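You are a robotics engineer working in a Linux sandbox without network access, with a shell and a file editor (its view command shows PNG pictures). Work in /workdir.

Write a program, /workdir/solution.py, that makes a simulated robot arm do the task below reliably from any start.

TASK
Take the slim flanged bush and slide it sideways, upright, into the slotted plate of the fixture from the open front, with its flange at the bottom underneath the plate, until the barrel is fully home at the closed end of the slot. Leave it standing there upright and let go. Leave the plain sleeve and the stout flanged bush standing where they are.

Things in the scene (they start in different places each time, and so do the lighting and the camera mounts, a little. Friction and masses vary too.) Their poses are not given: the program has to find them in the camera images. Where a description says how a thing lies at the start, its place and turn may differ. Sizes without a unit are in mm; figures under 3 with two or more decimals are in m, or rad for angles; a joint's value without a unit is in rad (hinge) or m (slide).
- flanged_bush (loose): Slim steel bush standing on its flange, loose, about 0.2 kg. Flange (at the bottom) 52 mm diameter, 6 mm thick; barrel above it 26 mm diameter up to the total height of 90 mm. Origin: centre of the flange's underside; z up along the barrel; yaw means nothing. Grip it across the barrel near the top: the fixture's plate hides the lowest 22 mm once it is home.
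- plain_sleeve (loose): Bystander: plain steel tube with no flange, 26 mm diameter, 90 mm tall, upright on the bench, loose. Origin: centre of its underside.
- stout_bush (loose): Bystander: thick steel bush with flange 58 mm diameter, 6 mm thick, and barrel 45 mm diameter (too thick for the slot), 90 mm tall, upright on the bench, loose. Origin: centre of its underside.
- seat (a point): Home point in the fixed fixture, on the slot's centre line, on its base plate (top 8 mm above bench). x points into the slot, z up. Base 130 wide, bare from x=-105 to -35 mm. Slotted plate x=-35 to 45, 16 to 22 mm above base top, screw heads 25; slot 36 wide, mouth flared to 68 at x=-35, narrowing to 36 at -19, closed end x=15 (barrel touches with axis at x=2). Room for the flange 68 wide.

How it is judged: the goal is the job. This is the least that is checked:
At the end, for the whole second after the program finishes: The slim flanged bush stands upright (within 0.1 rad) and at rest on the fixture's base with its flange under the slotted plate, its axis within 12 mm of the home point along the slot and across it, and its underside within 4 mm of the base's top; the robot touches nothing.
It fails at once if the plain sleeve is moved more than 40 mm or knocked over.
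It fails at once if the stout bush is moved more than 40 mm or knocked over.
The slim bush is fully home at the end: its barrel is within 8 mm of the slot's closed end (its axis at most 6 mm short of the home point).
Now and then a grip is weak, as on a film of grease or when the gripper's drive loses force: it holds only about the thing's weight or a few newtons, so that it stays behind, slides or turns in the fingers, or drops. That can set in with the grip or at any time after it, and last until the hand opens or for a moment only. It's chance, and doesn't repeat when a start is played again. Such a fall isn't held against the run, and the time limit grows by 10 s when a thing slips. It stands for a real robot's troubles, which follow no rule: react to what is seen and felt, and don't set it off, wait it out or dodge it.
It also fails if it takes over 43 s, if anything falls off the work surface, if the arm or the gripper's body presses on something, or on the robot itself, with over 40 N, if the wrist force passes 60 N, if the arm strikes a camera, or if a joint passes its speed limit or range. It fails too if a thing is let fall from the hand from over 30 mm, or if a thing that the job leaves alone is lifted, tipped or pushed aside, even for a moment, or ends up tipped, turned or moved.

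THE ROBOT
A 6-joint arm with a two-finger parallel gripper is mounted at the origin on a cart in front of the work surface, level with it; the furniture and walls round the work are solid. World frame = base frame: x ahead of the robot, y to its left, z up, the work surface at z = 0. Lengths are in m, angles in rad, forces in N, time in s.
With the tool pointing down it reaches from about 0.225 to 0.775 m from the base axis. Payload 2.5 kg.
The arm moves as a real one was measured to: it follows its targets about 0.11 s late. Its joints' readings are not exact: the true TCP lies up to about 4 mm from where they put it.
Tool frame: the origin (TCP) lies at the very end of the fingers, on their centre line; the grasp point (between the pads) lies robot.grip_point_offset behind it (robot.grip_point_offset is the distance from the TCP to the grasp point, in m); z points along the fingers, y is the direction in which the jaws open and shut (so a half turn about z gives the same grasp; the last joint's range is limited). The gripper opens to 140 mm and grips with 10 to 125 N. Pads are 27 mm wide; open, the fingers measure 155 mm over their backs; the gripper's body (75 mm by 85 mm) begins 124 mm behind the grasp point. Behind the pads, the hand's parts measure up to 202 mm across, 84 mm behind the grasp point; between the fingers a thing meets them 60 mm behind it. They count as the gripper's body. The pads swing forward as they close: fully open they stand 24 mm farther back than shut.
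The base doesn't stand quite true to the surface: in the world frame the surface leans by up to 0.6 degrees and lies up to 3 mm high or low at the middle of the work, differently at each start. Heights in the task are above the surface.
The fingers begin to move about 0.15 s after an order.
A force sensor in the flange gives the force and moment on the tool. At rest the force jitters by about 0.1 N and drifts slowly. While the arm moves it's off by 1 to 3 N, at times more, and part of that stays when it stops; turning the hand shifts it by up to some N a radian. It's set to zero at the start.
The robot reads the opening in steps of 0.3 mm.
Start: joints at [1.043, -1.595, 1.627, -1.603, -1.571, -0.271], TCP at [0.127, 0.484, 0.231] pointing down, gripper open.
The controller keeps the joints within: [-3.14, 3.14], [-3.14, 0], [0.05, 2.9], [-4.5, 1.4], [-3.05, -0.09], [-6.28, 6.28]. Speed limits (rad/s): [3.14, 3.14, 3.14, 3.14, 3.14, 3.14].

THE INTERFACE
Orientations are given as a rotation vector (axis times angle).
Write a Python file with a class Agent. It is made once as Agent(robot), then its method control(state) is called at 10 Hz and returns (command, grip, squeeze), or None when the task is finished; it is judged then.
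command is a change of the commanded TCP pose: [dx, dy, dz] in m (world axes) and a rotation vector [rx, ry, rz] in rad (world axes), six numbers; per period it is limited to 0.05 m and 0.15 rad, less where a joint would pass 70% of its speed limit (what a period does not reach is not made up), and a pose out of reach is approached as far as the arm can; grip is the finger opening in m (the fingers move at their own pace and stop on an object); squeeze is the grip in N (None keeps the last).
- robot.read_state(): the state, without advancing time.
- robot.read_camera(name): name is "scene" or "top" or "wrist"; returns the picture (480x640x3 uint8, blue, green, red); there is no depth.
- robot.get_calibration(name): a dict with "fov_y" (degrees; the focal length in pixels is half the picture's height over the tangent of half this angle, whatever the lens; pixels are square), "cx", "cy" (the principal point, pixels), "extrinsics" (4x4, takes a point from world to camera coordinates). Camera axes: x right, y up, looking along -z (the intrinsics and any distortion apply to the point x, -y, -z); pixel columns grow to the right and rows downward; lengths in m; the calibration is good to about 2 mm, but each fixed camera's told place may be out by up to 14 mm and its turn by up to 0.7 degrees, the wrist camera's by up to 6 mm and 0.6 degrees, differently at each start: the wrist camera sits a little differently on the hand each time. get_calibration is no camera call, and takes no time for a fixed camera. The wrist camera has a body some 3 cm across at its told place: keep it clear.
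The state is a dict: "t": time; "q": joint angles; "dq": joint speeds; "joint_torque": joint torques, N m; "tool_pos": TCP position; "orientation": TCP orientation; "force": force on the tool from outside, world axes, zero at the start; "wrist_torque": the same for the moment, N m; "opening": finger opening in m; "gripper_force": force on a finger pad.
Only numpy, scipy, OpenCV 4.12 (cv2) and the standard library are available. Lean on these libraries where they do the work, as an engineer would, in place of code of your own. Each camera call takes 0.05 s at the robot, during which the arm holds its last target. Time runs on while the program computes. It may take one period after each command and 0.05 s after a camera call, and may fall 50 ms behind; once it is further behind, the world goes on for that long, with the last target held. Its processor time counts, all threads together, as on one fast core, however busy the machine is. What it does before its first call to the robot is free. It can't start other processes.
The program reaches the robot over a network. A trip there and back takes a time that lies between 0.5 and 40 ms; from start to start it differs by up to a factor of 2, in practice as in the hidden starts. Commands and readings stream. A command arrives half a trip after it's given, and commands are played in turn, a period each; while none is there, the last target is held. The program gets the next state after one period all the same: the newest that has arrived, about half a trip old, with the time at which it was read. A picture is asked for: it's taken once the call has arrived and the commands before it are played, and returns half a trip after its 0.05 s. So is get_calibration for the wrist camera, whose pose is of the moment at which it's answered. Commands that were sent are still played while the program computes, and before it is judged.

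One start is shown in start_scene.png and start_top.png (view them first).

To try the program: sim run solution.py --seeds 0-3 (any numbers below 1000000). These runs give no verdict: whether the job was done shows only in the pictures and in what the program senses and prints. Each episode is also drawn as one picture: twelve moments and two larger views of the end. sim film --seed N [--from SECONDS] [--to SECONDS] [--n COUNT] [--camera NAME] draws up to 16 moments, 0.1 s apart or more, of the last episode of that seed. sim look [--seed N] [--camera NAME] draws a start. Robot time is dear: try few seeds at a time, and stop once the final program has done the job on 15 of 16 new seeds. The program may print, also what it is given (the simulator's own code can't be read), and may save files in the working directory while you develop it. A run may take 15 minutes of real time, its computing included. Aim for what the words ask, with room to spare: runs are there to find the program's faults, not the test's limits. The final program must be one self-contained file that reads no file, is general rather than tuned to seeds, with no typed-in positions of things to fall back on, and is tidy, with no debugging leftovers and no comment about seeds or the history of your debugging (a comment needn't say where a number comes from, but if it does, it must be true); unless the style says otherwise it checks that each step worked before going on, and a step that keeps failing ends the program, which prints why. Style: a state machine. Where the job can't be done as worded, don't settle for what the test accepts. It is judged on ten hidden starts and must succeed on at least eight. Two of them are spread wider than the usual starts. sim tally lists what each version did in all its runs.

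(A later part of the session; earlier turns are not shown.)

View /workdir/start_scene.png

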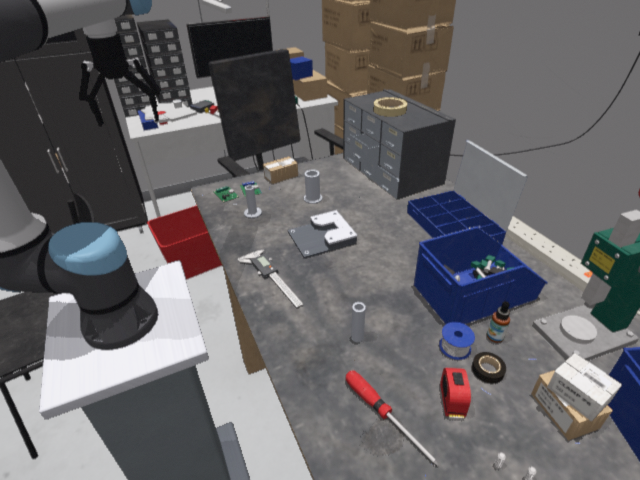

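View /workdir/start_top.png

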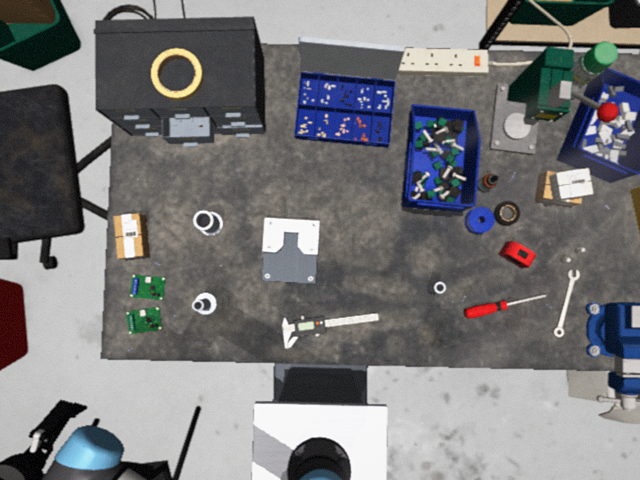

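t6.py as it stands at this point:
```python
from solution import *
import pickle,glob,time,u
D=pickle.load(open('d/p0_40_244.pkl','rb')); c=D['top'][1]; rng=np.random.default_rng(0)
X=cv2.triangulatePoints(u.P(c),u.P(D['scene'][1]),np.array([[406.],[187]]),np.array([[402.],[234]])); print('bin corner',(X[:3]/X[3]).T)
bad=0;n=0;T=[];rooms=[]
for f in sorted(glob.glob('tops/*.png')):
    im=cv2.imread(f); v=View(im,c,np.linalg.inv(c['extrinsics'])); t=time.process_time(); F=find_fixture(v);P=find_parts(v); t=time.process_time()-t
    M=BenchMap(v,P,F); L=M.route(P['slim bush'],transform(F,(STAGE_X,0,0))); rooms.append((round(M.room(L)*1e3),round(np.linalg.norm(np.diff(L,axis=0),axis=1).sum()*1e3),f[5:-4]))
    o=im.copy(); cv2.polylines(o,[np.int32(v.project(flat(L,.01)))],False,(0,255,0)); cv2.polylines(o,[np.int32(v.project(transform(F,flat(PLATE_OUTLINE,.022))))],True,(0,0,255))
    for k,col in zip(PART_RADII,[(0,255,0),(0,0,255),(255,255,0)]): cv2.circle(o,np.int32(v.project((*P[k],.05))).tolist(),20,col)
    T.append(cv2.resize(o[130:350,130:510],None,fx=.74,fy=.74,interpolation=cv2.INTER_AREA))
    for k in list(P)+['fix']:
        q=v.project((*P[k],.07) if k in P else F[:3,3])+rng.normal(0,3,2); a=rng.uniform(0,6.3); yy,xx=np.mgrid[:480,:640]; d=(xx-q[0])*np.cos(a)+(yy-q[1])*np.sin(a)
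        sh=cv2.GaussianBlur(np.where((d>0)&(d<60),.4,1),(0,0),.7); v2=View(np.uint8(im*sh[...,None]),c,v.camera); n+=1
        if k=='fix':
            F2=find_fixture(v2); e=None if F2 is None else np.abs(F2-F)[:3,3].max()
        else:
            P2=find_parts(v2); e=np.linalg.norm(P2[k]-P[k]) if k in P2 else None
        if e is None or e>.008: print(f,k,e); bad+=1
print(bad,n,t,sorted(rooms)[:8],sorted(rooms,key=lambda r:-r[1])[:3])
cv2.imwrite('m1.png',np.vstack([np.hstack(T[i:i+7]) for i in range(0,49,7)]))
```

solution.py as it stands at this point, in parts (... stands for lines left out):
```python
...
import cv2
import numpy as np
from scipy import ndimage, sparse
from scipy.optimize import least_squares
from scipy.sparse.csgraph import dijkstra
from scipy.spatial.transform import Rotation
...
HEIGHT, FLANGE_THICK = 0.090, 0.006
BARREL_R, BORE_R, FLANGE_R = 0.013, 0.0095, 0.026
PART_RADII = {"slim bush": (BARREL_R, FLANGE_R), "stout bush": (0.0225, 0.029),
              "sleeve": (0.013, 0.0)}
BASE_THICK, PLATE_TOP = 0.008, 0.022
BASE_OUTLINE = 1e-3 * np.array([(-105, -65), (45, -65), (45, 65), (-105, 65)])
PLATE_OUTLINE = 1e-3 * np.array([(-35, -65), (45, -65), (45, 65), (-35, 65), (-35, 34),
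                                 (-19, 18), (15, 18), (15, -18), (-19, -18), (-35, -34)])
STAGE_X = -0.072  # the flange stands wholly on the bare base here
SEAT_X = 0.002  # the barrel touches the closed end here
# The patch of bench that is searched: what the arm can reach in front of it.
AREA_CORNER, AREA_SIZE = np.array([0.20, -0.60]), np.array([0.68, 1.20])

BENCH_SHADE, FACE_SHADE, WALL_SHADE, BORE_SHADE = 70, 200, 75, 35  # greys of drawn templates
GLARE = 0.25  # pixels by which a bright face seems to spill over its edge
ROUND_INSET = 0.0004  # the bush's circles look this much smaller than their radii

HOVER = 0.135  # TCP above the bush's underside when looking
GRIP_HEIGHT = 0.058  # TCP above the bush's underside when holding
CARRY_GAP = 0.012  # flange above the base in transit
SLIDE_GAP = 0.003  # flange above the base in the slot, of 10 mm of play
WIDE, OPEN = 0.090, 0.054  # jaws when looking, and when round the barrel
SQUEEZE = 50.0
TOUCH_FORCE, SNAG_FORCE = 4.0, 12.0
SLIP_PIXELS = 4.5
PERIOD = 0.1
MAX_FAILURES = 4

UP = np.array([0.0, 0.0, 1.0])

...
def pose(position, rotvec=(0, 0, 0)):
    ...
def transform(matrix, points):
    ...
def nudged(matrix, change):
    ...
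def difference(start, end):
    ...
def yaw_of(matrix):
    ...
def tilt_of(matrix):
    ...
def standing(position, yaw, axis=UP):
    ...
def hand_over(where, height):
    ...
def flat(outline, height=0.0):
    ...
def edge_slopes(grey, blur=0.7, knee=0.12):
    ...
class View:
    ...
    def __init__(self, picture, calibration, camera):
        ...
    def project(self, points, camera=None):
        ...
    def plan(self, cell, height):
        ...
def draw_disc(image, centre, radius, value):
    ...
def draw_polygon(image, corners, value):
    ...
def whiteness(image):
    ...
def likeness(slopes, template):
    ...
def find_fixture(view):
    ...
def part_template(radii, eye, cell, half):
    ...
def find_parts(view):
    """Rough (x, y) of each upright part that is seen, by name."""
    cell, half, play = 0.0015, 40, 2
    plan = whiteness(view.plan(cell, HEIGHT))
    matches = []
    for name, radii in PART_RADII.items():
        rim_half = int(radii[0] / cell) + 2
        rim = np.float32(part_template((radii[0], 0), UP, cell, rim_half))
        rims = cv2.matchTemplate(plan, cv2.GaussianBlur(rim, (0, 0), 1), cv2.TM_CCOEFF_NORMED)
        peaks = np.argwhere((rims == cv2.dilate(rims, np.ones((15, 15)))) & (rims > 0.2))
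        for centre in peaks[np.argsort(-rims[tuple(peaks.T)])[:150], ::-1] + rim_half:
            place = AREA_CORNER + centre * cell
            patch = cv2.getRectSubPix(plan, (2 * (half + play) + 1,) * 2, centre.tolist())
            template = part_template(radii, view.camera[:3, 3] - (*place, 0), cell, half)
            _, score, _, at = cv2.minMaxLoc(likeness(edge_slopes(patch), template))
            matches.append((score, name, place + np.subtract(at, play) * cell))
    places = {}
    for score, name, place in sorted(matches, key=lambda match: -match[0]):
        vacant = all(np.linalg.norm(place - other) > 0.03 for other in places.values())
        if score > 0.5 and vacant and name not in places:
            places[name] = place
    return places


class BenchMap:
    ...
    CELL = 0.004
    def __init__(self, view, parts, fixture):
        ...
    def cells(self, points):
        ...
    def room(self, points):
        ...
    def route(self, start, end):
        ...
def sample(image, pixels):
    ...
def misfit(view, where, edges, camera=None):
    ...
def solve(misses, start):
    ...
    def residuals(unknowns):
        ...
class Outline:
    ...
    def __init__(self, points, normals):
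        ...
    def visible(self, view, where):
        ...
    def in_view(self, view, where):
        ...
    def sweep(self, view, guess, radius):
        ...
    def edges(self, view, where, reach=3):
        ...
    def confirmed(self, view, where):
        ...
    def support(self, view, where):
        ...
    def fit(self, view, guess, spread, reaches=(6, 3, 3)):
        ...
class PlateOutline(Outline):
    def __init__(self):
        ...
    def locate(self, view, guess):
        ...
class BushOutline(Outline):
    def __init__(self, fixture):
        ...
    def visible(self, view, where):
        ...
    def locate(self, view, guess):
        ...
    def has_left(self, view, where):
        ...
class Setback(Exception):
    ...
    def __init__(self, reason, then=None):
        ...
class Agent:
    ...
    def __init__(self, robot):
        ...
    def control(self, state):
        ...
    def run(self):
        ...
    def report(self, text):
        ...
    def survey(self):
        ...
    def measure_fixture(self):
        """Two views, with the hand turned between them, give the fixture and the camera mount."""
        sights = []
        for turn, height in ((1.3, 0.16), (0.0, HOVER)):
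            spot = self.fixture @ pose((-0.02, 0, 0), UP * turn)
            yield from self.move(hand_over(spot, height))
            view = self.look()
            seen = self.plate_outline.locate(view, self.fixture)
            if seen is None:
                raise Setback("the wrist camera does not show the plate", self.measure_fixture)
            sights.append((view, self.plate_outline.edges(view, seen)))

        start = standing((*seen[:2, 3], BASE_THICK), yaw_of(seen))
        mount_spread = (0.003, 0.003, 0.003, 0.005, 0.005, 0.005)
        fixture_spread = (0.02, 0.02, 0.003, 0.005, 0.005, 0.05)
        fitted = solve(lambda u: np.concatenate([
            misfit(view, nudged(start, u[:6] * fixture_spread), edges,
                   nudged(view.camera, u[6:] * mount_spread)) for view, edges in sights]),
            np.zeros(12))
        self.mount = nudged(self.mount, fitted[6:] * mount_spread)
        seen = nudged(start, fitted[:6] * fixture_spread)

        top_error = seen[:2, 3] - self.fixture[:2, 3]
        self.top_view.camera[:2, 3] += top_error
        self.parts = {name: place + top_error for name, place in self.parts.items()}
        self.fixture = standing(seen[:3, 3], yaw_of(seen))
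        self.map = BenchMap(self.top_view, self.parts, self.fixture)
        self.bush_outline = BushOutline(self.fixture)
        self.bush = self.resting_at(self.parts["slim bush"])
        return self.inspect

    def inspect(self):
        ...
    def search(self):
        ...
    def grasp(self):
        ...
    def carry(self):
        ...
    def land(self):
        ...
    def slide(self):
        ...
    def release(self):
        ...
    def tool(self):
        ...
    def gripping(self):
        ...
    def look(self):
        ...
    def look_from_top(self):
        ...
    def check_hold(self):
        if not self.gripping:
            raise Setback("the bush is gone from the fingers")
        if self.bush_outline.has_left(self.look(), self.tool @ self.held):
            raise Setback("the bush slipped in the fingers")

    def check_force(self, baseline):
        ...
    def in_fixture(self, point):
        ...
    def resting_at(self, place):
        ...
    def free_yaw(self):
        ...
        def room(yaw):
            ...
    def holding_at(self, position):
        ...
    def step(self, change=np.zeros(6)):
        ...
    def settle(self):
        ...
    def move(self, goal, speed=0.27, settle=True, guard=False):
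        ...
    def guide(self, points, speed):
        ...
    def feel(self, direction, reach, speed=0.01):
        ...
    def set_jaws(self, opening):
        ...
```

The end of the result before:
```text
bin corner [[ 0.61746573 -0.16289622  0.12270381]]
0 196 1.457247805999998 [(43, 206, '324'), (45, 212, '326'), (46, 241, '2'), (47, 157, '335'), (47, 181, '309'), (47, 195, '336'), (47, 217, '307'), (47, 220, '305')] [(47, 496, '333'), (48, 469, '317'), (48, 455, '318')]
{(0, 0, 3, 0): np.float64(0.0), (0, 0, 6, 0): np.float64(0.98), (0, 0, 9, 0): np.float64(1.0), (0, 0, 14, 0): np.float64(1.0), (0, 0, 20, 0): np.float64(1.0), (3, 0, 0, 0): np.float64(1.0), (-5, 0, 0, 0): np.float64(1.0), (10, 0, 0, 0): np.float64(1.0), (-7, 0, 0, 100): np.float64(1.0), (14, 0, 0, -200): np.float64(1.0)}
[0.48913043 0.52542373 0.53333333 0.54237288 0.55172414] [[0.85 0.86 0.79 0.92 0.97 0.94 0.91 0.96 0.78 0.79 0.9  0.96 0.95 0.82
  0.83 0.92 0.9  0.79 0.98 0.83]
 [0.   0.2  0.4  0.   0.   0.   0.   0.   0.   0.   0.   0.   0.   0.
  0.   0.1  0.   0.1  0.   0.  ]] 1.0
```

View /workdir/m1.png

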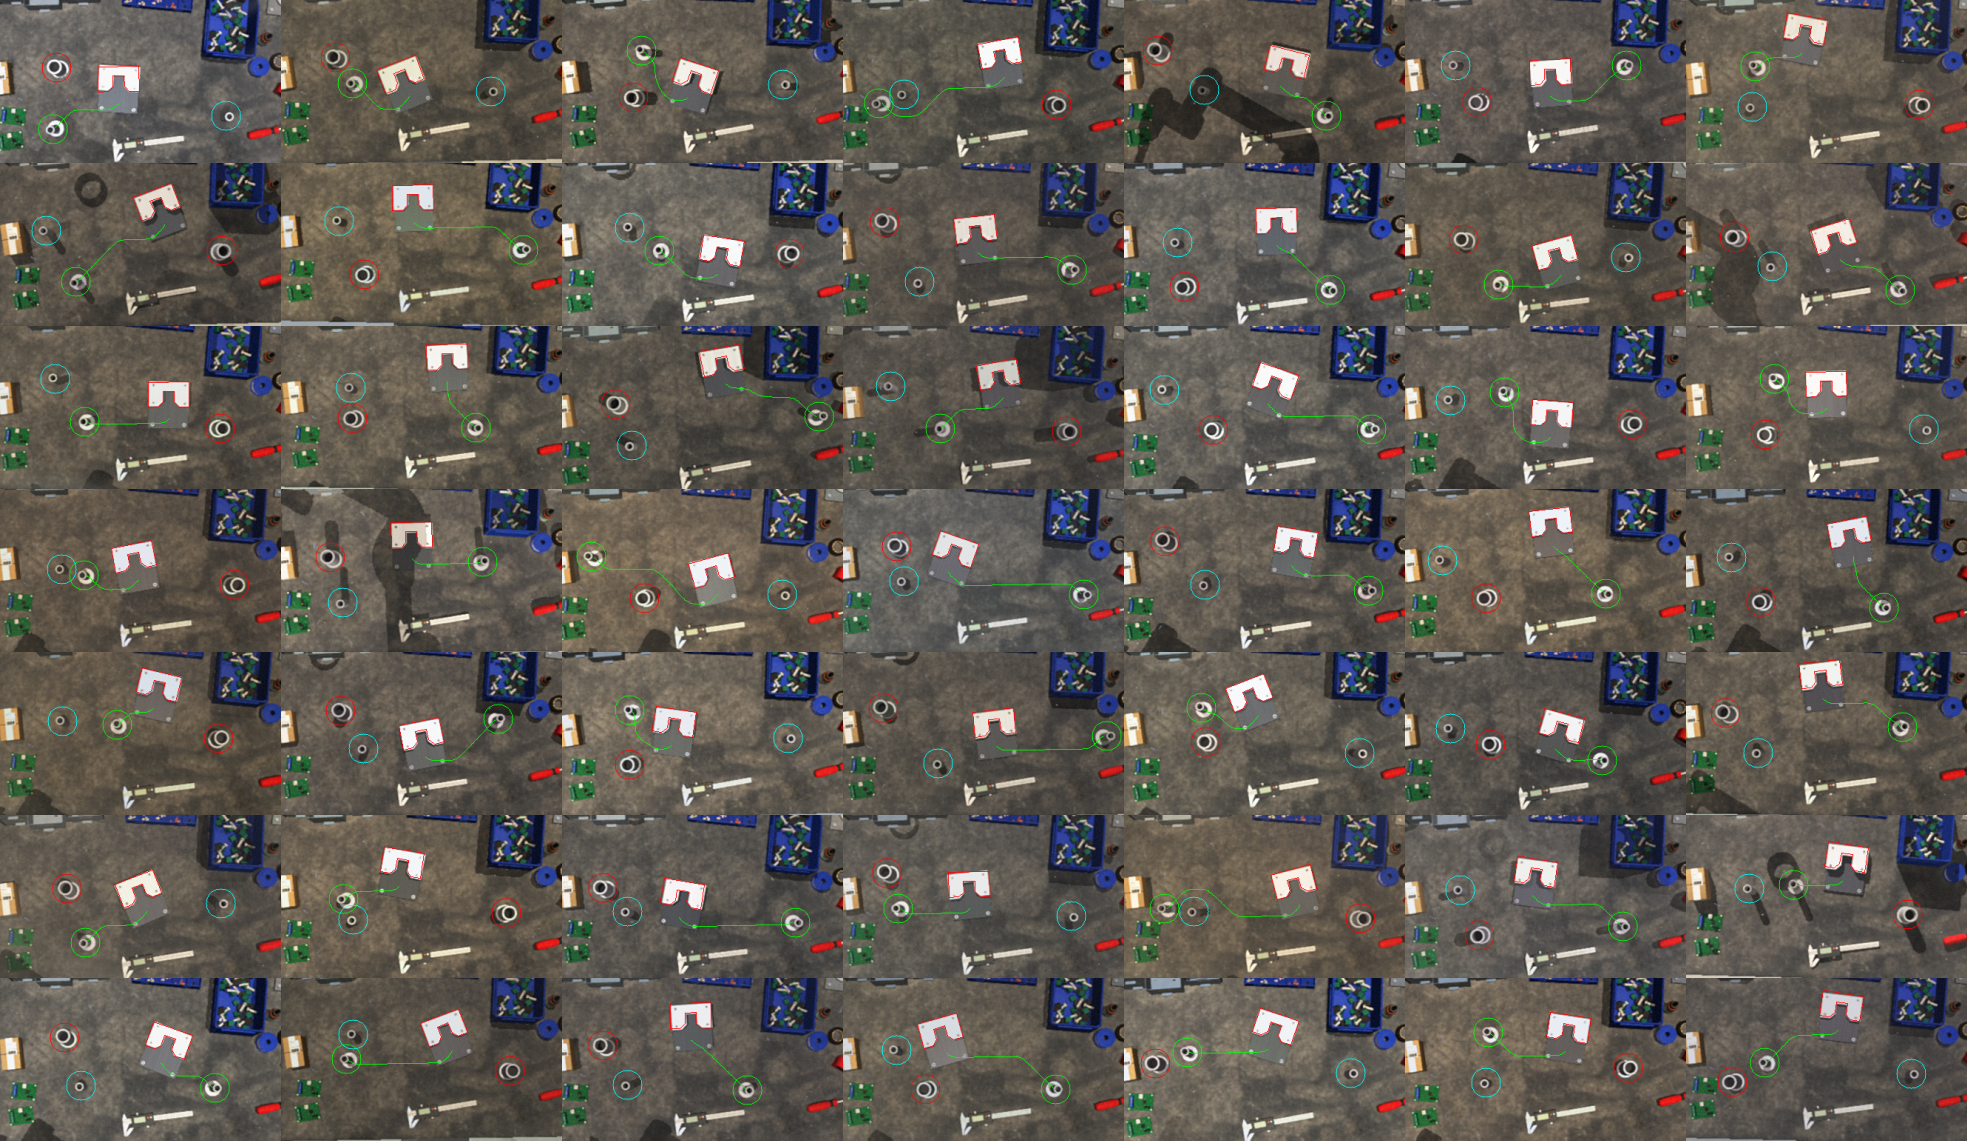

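```bash
cd /workdir; sed -i 's/^HOVER = 0.135/HOVER = 0.155/; s/((1.3, 0.16), (0.0, HOVER))/((1.3, HOVER + 0.02), (0.0, HOVER))/; s/\[:150\]/[:60]/' solution.py
cat > t7.py <<'E'
import pickle,glob
src=open('solution.py').read().replace("    return places","    return places,matches"); exec(src)
c=pickle.load(open('d/p0_40_244.pkl','rb'))['top'][1]; A=[]
for f in sorted(glob.glob('tops/*.png')):
    P,m=find_parts(View(cv2.imread(f),c,np.linalg.inv(c['extrinsics'])))
    A.append([[max(s for s,k,p in m if k==n),max(s for s,k,p in m if k==n and all(np.linalg.norm(p-o)>.03 for o in P.values()))] for n in PART_RADII])
A=np.array(A); print(A[...,0].min(0),A[...,1].max(0))
E
python3 t7.py; python3 t6.py | cut -c1-100; for s in 202 203 323 333; do sim run solution.py --seeds $s | grep -v -e drawn -e '^1 run'; done
```

```text
[0.7681402  0.65230703 0.75865   ] [0.49119785 0.40875503 0.65285581]
bin corner [[ 0.61746573 -0.16289622  0.12270381]]
tops/203.png slim bush None
tops/3.png slim bush None
tops/322.png slim bush None
tops/333.png slim bush None
tops/336.png slim bush None
5 196 0.8876847939999948 [(43, 206, '324'), (45, 212, '326'), (46, 241, '2'), (47, 157, '335'), (47,
seed 202: ran (27.72 s, 0.77 s of it while the program computed)
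  peaks (forces smoothed over 0.04 s; joint_speed as a share of its limit): {'wrist_N': 11.7, 'joint_speed': 0.43}
  printed:
    [26.3 s] done: the bush stands at x = 2.6, y = -0.2 mm; it touches the closed end at x = 2
seed 203: ran (20.98 s, 0.72 s of it while the program computed)
  peaks (forces smoothed over 0.04 s; joint_speed as a share of its limit): {'wrist_N': 14.53, 'joint_speed': 0.43}
  printed:
    [19.6 s] done: the bush stands at x = 1.7, y = 0.6 mm; it touches the closed end at x = 2
seed 323: ran (22.89 s, 0.77 s of it while the program computed)
  peaks (forces smoothed over 0.04 s; joint_speed as a share of its limit): {'wrist_N': 26.93, 'joint_speed': 0.43}
  printed:
    [21.5 s] done: the bush stands at x = 2.8, y = 0.2 mm; it touches the closed end at x = 2
seed 333: ran (26.19 s, 0.78 s of it while the program computed)
  peaks (forces smoothed over 0.04 s; joint_speed as a share of its limit): {'wrist_N': 11.15, 'joint_speed': 0.43}
  printed:
    [24.8 s] done: the bush stands at x = 2.5, y = -0.8 mm; it touches the closed end at x = 2
```

```bash
cd /workdir; sed -i 's/\[:60\]/[:150]/; s/score > 0.5 and/score > 0.55 and/' solution.py; python3 t6.py | cut -c1-60; cat solution.py dbg_tail.py > dbg.py; sim run dbg.py --seeds 323; python3 - <<'E'
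import glob,os,re,numpy as np
f=max(glob.glob('d/r_*.txt'),key=os.path.getmtime)
for l in open(f):
    m=re.search(r'F\[(.*?)\]',l)
    if m and np.linalg.norm(np.array(m[1].split(),float))>6.5: print(l,end='')
E
cp $(sim film --seed 323 --from 6 --to 11 --n 8 --camera scene | grep -o '/workdir.*png') m2.png
```

View /workdir/m2.png

```text
bin corner [[ 0.61746573 -0.16289622  0.12270381]]
0 196 1.4382529650000038 [(43, 206, '324'), (45, 212, '326')
seed 323: ran (28.74 s, 1.49 s of it while the program computed)
  peaks (forces smoothed over 0.04 s; joint_speed as a share of its limit): {'wrist_N': 30.24, 'joint_speed': 0.43}
  printed:
          locate#2 [ 563.5 -230.7   -4.5] d [ 1.2 -2.7 -1.5] tilt 0.005 sup 0.97
    [ 9.6 s] carry: the bush slipped in the fingers
          locate#7 [ 563.3 -230.6   -4.2] d [-0.2  0.3 -1.2] tilt 0.005 sup 0.99
          locate#54 [513.   17.8   4.1] d [ 0.2  0.3 -0.9] tilt 0.001 sup 0.92
    [27.4 s] done: the bush stands at x = 2.8, y = 0.3 mm; it touches the closed end at x = 2
    log 510_17 fz 5.0 yaw 11
seed 323 drawn, picture: /workdir/pics/film_29_323.png
1 run
8.95 grasp/set_jaws [   5.  -253.4   48.5] F[-1.2 -0.6 14.5] op 24.1 gf 37.0
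14.07 grasp/set_jaws [   5.  -253.3   48.8] F[-1.3 -0.9 16.2] op 24.1 gf 36.9
20.53 land/feel [-71.7  -0.2  57.7] F[-2.4  0.5 14.7] op 23.4 gf 51.4
20.63 land/feel/settle [-71.3  -0.4  57.7] F[-2.2  0.7 15.4] op 23.4 gf 51.5
25.37 release/feel [ 2.6 -0.1 56.9] F[-10.1   1.1  22.2] op 23.4 gf 52.0
25.47 release/feel/settle [ 2.8 -0.2 56.9] F[-11.4   1.4  23.6] op 23.4 gf 52.3
```

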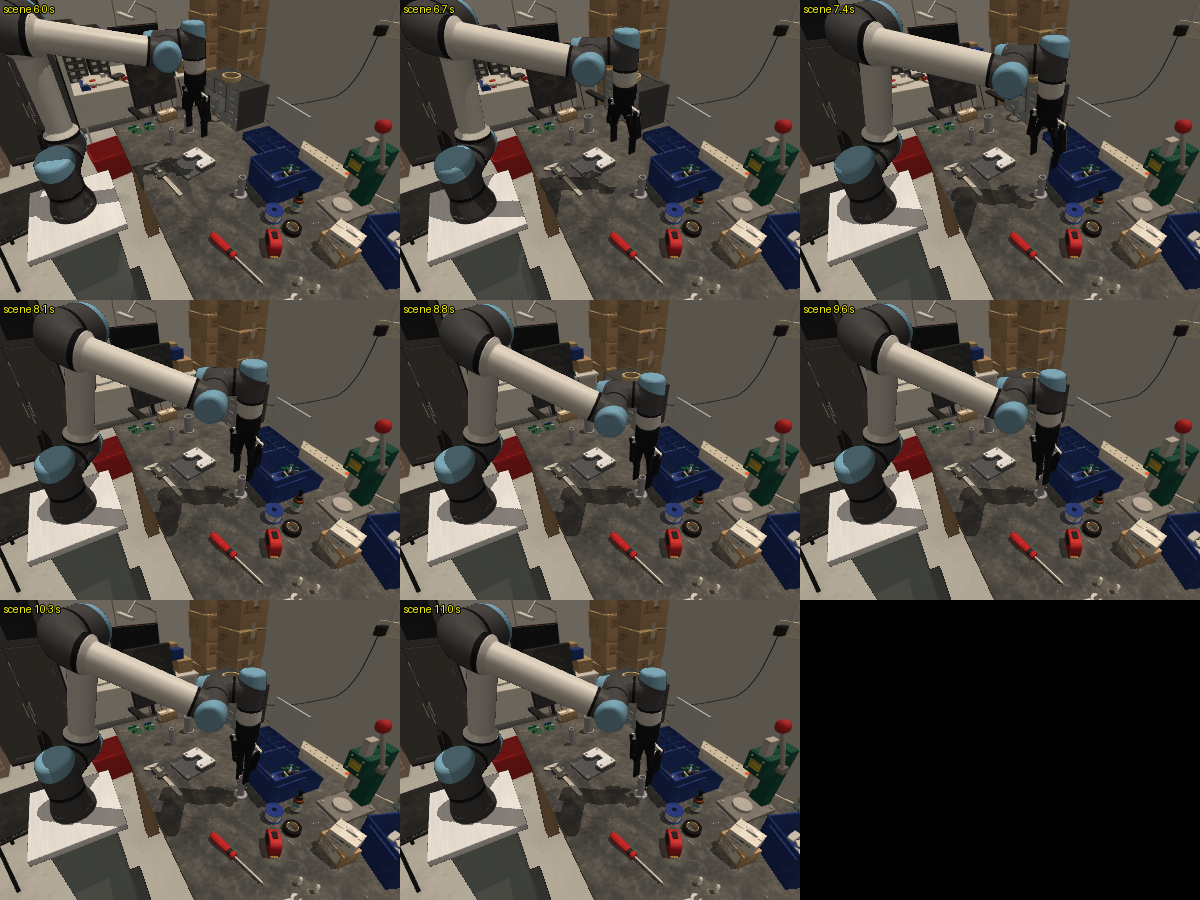

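```bash
cd /workdir; awk '/^8.6/,/^10.2/' d/r_510_17.txt; awk '/^13.8/,/^14.7/' d/r_510_17.txt; grep -n "speed=0.01" solution.py
```

```text
8.65 grasp/set_jaws [   5.  -253.3   48.5] F[ 0.3 -0.3  0.4] op 53.9 gf 0.0
8.75 grasp/set_jaws [   5.  -253.3   48.5] F[ 0.2 -0.1  0.4] op 53.9 gf 0.0
8.85 grasp/set_jaws [   5.  -253.3   48.5] F[ 0.4  0.3 -0.1] op 48.1 gf 0.0
8.95 grasp/set_jaws [   5.  -253.4   48.5] F[-1.2 -0.6 14.5] op 24.1 gf 37.0
9.05 grasp/set_jaws [   5.2 -253.5   48.8] F[ 0.5 -0.4  2.6] op 23.4 gf 50.1
9.15 carry/guide [   5.2 -253.5   48.7] F[ 0.9 -0.2  2.3] op 23.4 gf 50.2
      watch#4 drift [0.4 0.5] sup 0.94
9.32 carry/guide [   4.9 -253.3   48.9] F[ 0.7 -0.1 -2.6] op 25.1 gf 13.4
      watch#5 drift [1.3 4. ] sup 0.91
9.48 carry/guide [   4.9 -253.3   52.7] F[ 0.4 -1.1 -3. ] op 25.1 gf 12.3
      watch#6 drift [4.1 9.6] sup 0.86
carry: the bush slipped in the fingers
9.64 release/feel/settle [   5.1 -253.4   59.9] F[ 0.4 -0.7 -2.7] op 25.1 gf 10.4
9.81 release/feel/settle [   5.2 -253.5   66.7] F[ 0.5 -0.7 -1.2] op 24.7 gf 12.9
9.91 release/feel [   5.2 -253.5   67.1] F[ 0.6 -0.8 -2. ] op 24.7 gf 12.9
10.01 release/feel [   5.2 -253.5   67.1] F[-0.  -0.3  1.4] op 24.7 gf 13.1
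10.11 release/feel [   5.3 -253.5   66. ] F[-0.1 -0.5  1.1] op 24.7 gf 13.6
10.21 release/feel [   5.3 -253.5   64.5] F[-0.5 -0.4  1.5] op 24.7 gf 14.3
13.88 grasp/set_jaws [   4.9 -253.2   48.8] F[ 0.9 -0.2  0.3] op 53.9 gf 0.0
13.97 grasp/set_jaws [   4.9 -253.2   48.8] F[0.8 0.  0.1] op 48.1 gf 0.0
14.07 grasp/set_jaws [   5.  -253.3   48.8] F[-1.3 -0.9 16.2] op 24.1 gf 36.9
14.18 grasp/set_jaws [   5.1 -253.4   49.1] F[ 1.1 -0.9  2.6] op 23.4 gf 50.3
14.28 carry/guide [   5.1 -253.4   49.1] F[ 1.3 -1.3  2.8] op 23.4 gf 50.3
      watch#9 drift [0.3 0.2] sup 0.87
14.43 carry/guide [   4.9 -253.2   49.3] F[ 0.7 -0.3 -2.9] op 23.4 gf 49.9
      watch#10 drift [0.2 0.2] sup 0.87
14.60 carry/guide [   4.8 -253.1   52.9] F[ 0.5 -0.5 -3.5] op 23.4 gf 49.8
      watch#11 drift [0.1 0.1] sup 0.88
14.77 carry/guide [   4.9 -253.2   60.1] F[ 0.7 -0.3 -3.3] op 23.4 gf 49.8
591:                yield from self.feel(-UP, gap + 0.005, speed=0.01 if gap < 0.01 else 0.016)
694:    def feel(self, direction, reach, speed=0.01):
```

```bash
cd /workdir; python3 - <<'E'
s=open('solution.py').read()
def rep(a,b):
    global s
    assert s.count(a)==1,a
    s=s.replace(a,b)
rep("speed=0.01 if gap < 0.01 else 0.016","speed=CREEP if gap < 0.01 else 1.6 * CREEP")
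rep("reach, speed=0.01)","reach, speed=CREEP)")
rep("TOUCH_FORCE, SNAG","CREEP = 0.007  # speed when feeling for a contact\nTOUCH_FORCE, SNAG")
rep('''from the fingers")
''','''from the fingers")
        if self.state["gripper_force"] < SQUEEZE / 2:
            raise Setback("the grip has gone weak")
''')
open('solution.py','w').write(s)
E
sim run solution.py --seeds 400-407 | grep -v drawn | sed 's/(forces smoothed.*limit)//; s/; it touches.*//'
```

```text
seed 400: ran (23.28 s, 1.52 s of it while the program computed)
  peaks : {'wrist_N': 11.08, 'joint_speed': 0.43}
  printed:
    [21.9 s] done: the bush stands at x = 2.1, y = -0.3 mm
seed 401: ran (31.88 s, 1.32 s of it while the program computed)
  peaks : {'wrist_N': 16.48, 'joint_speed': 0.43}
  printed:
    [13.0 s] carry: the grip has gone weak
    [30.5 s] done: the bush stands at x = 2.8, y = -0.4 mm
seed 402: ran (23.78 s, 1.57 s of it while the program computed)
  peaks : {'wrist_N': 9.34, 'joint_speed': 0.43}
  printed:
    [22.4 s] done: the bush stands at x = 1.4, y = 0.3 mm
seed 403: ran (23.52 s, 1.43 s of it while the program computed)
  peaks : {'wrist_N': 11.53, 'joint_speed': 0.43}
  printed:
    [22.1 s] done: the bush stands at x = 2.9, y = 0.1 mm
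seed 404: ran (25.28 s, 1.32 s of it while the program computed)
  peaks : {'wrist_N': 10.1, 'joint_speed': 0.43}
  printed:
    [23.9 s] done: the bush stands at x = 1.7, y = 0.0 mm
seed 405: ran (26.49 s, 1.42 s of it while the program computed)
  peaks : {'wrist_N': 10.87, 'joint_speed': 0.43}
  printed:
    [25.1 s] done: the bush stands at x = 2.2, y = 0.3 mm
seed 406: ran (26.87 s, 1.48 s of it while the program computed)
  peaks : {'wrist_N': 14.56, 'joint_speed': 0.43}
  printed:
    [25.5 s] done: the bush stands at x = 3.1, y = -0.5 mm
seed 407: ran (25.25 s, 1.19 s of it while the program computed)
  peaks : {'wrist_N': 7.28, 'joint_speed': 0.43}
  printed:
    [23.9 s] done: the bush stands at x = 2.1, y = 0.0 mm
8 run
```

```bash
cd /workdir; sim run solution.py --seeds 408-415 | grep -v drawn | sed 's/(forces smoothed.*limit)//; s/; it touches.*//'; python3 - <<'E'
import cv2,glob,numpy as np,subprocess,re
W=[];T=[]
for s in range(400,416):
    im=cv2.imread(glob.glob(f'pics/film_*_{s}.png')[-1]); w=im[775:1075,150:480].copy(); cv2.putText(w,str(s),(5,20),0,.7,(0,255,255),2); W.append(w)
    p=re.search(r'/workdir\S*png',subprocess.run(f'sim look --seed {s} --camera top',shell=True,capture_output=True,text=True).stdout)[0]
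    a=cv2.resize(cv2.imread(p,0),(600,450)).astype(float); b=cv2.cvtColor(im[675:,600:],cv2.COLOR_BGR2GRAY).astype(float); b*=np.median(a[150:330,130:450])/np.median(b[150:330,130:450])
    t=np.uint8(np.clip(np.dstack([b,b,a]),0,255))[90:350,70:550].copy(); cv2.putText(t,str(s),(5,20),0,.7,(0,255,255),2); T.append(t)
for n,L in (('m1',W),('m2',T)): cv2.imwrite(n+'.png',np.vstack([np.hstack(L[i:i+4]) for i in range(0,16,4)]))
E
sim tally
```

View /workdir/m1.png

View /workdir/m2.png

```text
seed 408: ran (26.67 s, 1.37 s of it while the program computed)
  peaks : {'wrist_N': 9.79, 'joint_speed': 0.43}
  printed:
    [25.3 s] done: the bush stands at x = 2.0, y = -0.5 mm
seed 409: ran (23.92 s, 1.38 s of it while the program computed)
  peaks : {'wrist_N': 11.32, 'joint_speed': 0.43}
  printed:
    [22.5 s] done: the bush stands at x = 2.0, y = -0.2 mm
seed 410: ran (24.37 s, 1.62 s of it while the program computed)
  peaks : {'wrist_N': 9.29, 'joint_speed': 0.43}
  printed:
    [23.0 s] done: the bush stands at x = 1.9, y = -0.5 mm
seed 411: ran (30.04 s, 1.43 s of it while the program computed)
  peaks : {'wrist_N': 13.97, 'joint_speed': 0.43}
  printed:
    [ 9.8 s] carry: the grip has gone weak
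    [28.7 s] done: the bush stands at x = 2.1, y = 0.4 mm
seed 412: ran (27.21 s, 1.32 s of it while the program computed)
  peaks : {'wrist_N': 6.88, 'joint_speed': 0.43}
  printed:
    [23.4 s] slide: the closed end of the slot was not felt
    [25.8 s] done: the bush stands at x = 1.2, y = -0.1 mm
seed 413: ran (35.66 s, 1.46 s of it while the program computed)
  peaks : {'wrist_N': 12.33, 'joint_speed': 0.43}
  printed:
    [12.4 s] carry: the bush slipped in the fingers
    [34.3 s] done: the bush stands at x = 2.4, y = -0.5 mm
seed 414: ran (34.61 s, 1.45 s of it while the program computed)
  peaks : {'wrist_N': 7.85, 'joint_speed': 0.43}
  printed:
    [12.8 s] carry: the grip has gone weak
    [17.8 s] carry: the grip has gone weak
    [33.2 s] done: the bush stands at x = 2.2, y = -0.1 mm
seed 415: ran (24.1 s, 1.43 s of it while the program computed)
  peaks : {'wrist_N': 9.18, 'joint_speed': 0.43}
  printed:
    [22.7 s] done: the bush stands at x = 2.1, y = -0.2 mm
8 run
version 1, probe0.py: 1 runs, on seeds 1; peak wrist force 0 N, highest fall 0 mm, largest shift of a thing to be left alone 0 mm
version 2, probe1.py: 2 runs, on seeds 1,4; peak wrist force 2 N, highest fall 0 mm, largest shift of a thing to be left alone 0 mm
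version 3, dbg.py: 6 runs, on seeds 1-6; peak wrist force 19 N, highest fall 0 mm, largest shift of a thing to be left alone 0 mm
version 4, inj.py: 3 runs, on seeds 1-3; peak wrist force 28 N, highest fall 5 mm, largest shift of a thing to be left alone 0 mm
version 5, inj.py: 1 runs, on seeds 7; peak wrist force 13 N, highest fall 0 mm, largest shift of a thing to be left alone 0 mm
version 6, solution.py: 4 runs, on seeds 100-103; peak wrist force 18 N, highest fall 0 mm, largest shift of a thing to be left alone 0 mm
version 7, dbg.py: 1 runs, on seeds 103; peak wrist force 6 N, highest fall 0 mm, largest shift of a thing to be left alone 0 mm
version 8, solution.py: 6 runs, on seeds 200-205; peak wrist force 22 N, highest fall 0 mm, largest shift of a thing to be left alone 0 mm
version 9, solution.py: 4 runs, on seeds 202-203,323,333; peak wrist force 27 N, highest fall 0 mm, largest shift of a thing to be left alone 0 mm
version 10, dbg.py: 1 runs, on seeds 323; peak wrist force 30 N, highest fall 0 mm, largest shift of a thing to be left alone 0 mm
version 11, solution.py as it stands: 16 runs, on seeds 400-415; peak wrist force 16 N, highest fall 0 mm, largest shift of a thing to be left alone 0 mm
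```

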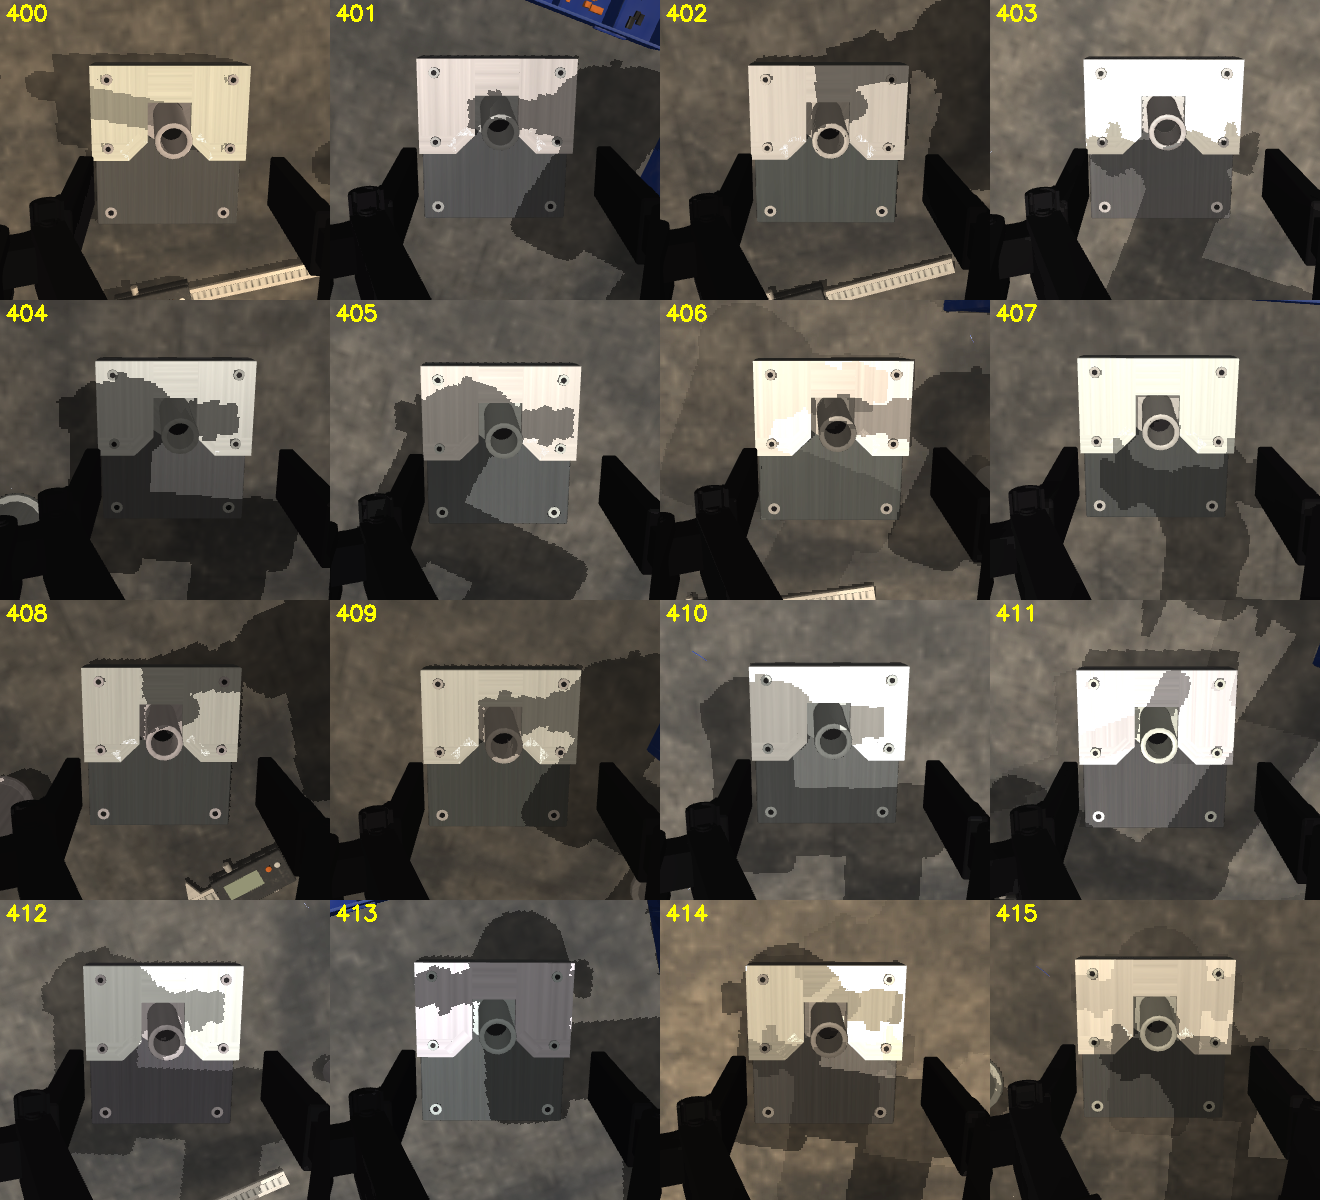

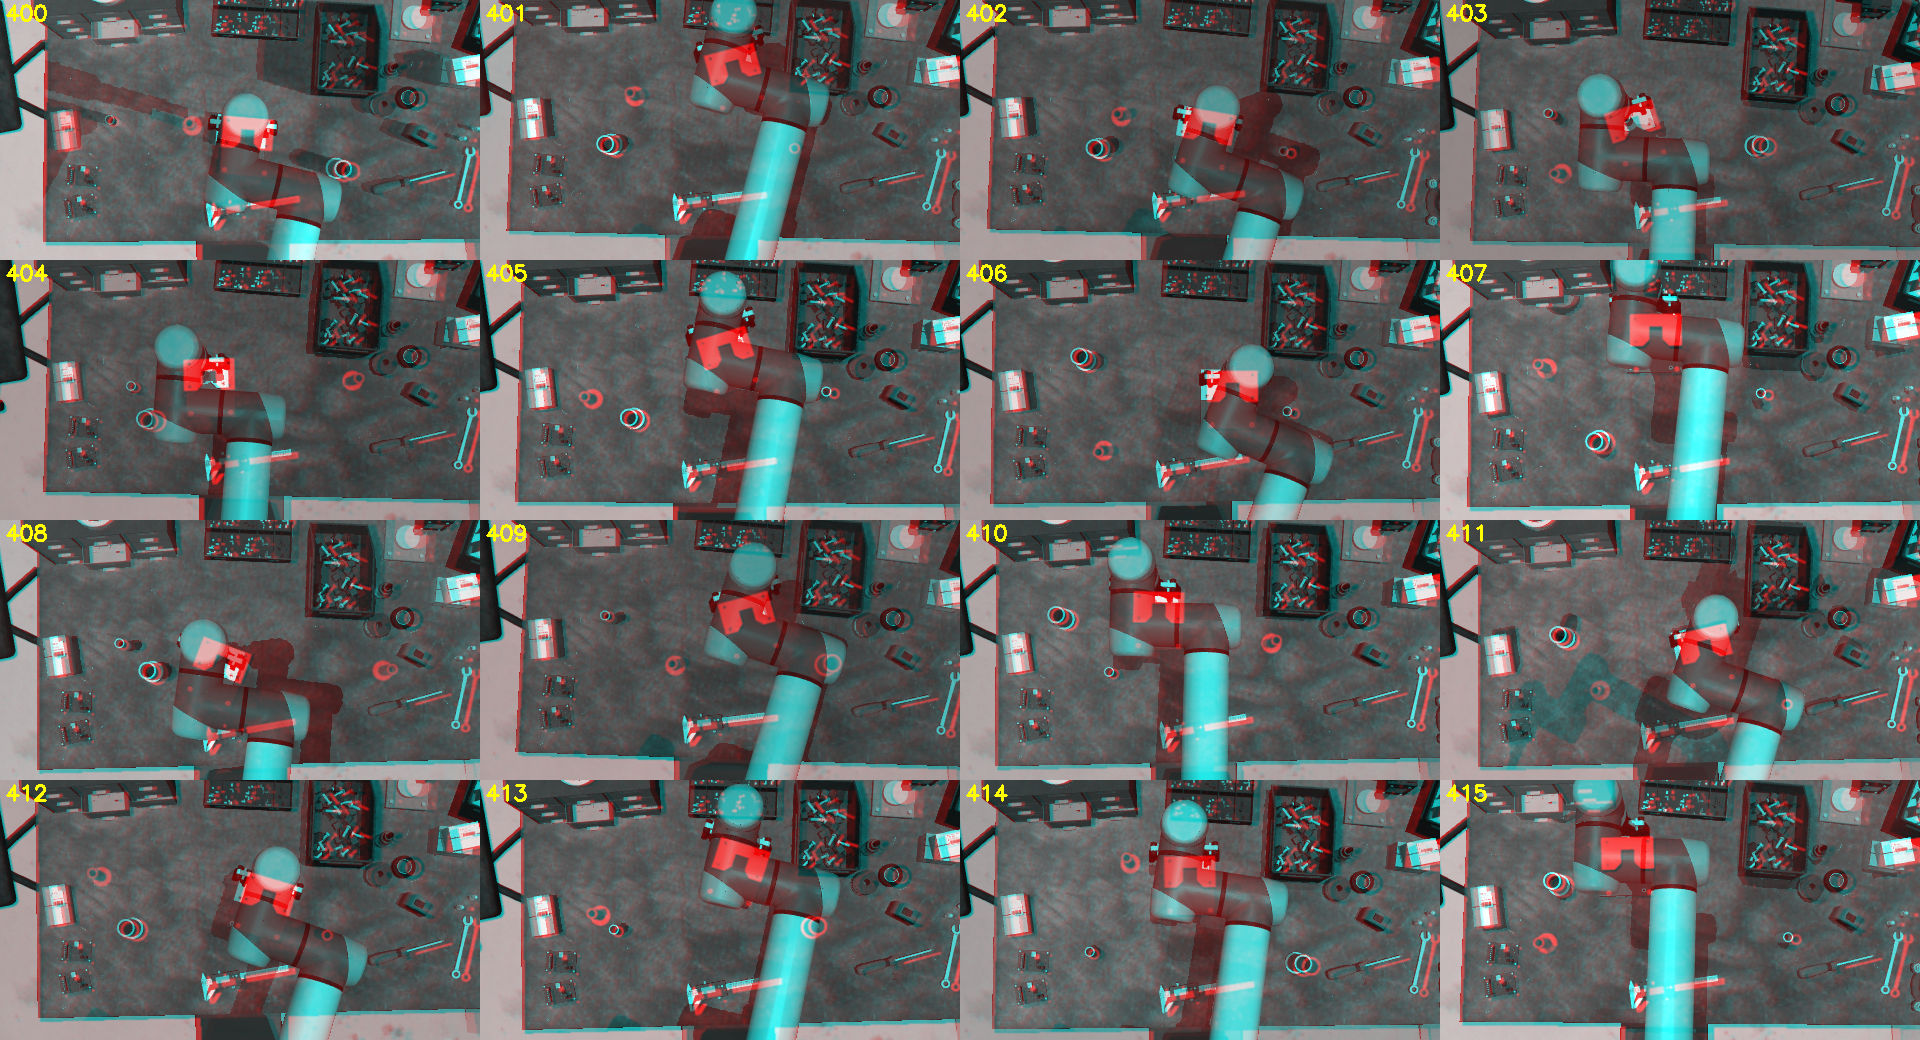

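```bash
cd /workdir; grep -nE "seed|debug|pickle|open\(|print\(" solution.py; awk 'length>100' solution.py; for n in $(grep -oE "def \w+|^[A-Z_]{3,}" solution.py | sed 's/def //' | sort -u); do [ $(grep -cw $n solution.py) -lt 2 ] && echo once: $n; done; mkdir -p dev; mv probe*.py dbg*.py inj*.py t[0-9].py u.py v0.py vis.py show.py m?.png d tops dev/; ls; sim tally | tail -1
```

```text
455:        print(f"[{self.state['t']:4.1f} s] {text}")
once: control
dev
pics
solution.py
start_scene.png
start_top.png
version 11, solution.py as it stands: 16 runs, on seeds 400-415; peak wrist force 16 N, highest fall 0 mm, largest shift of a thing to be left alone 0 mm
```

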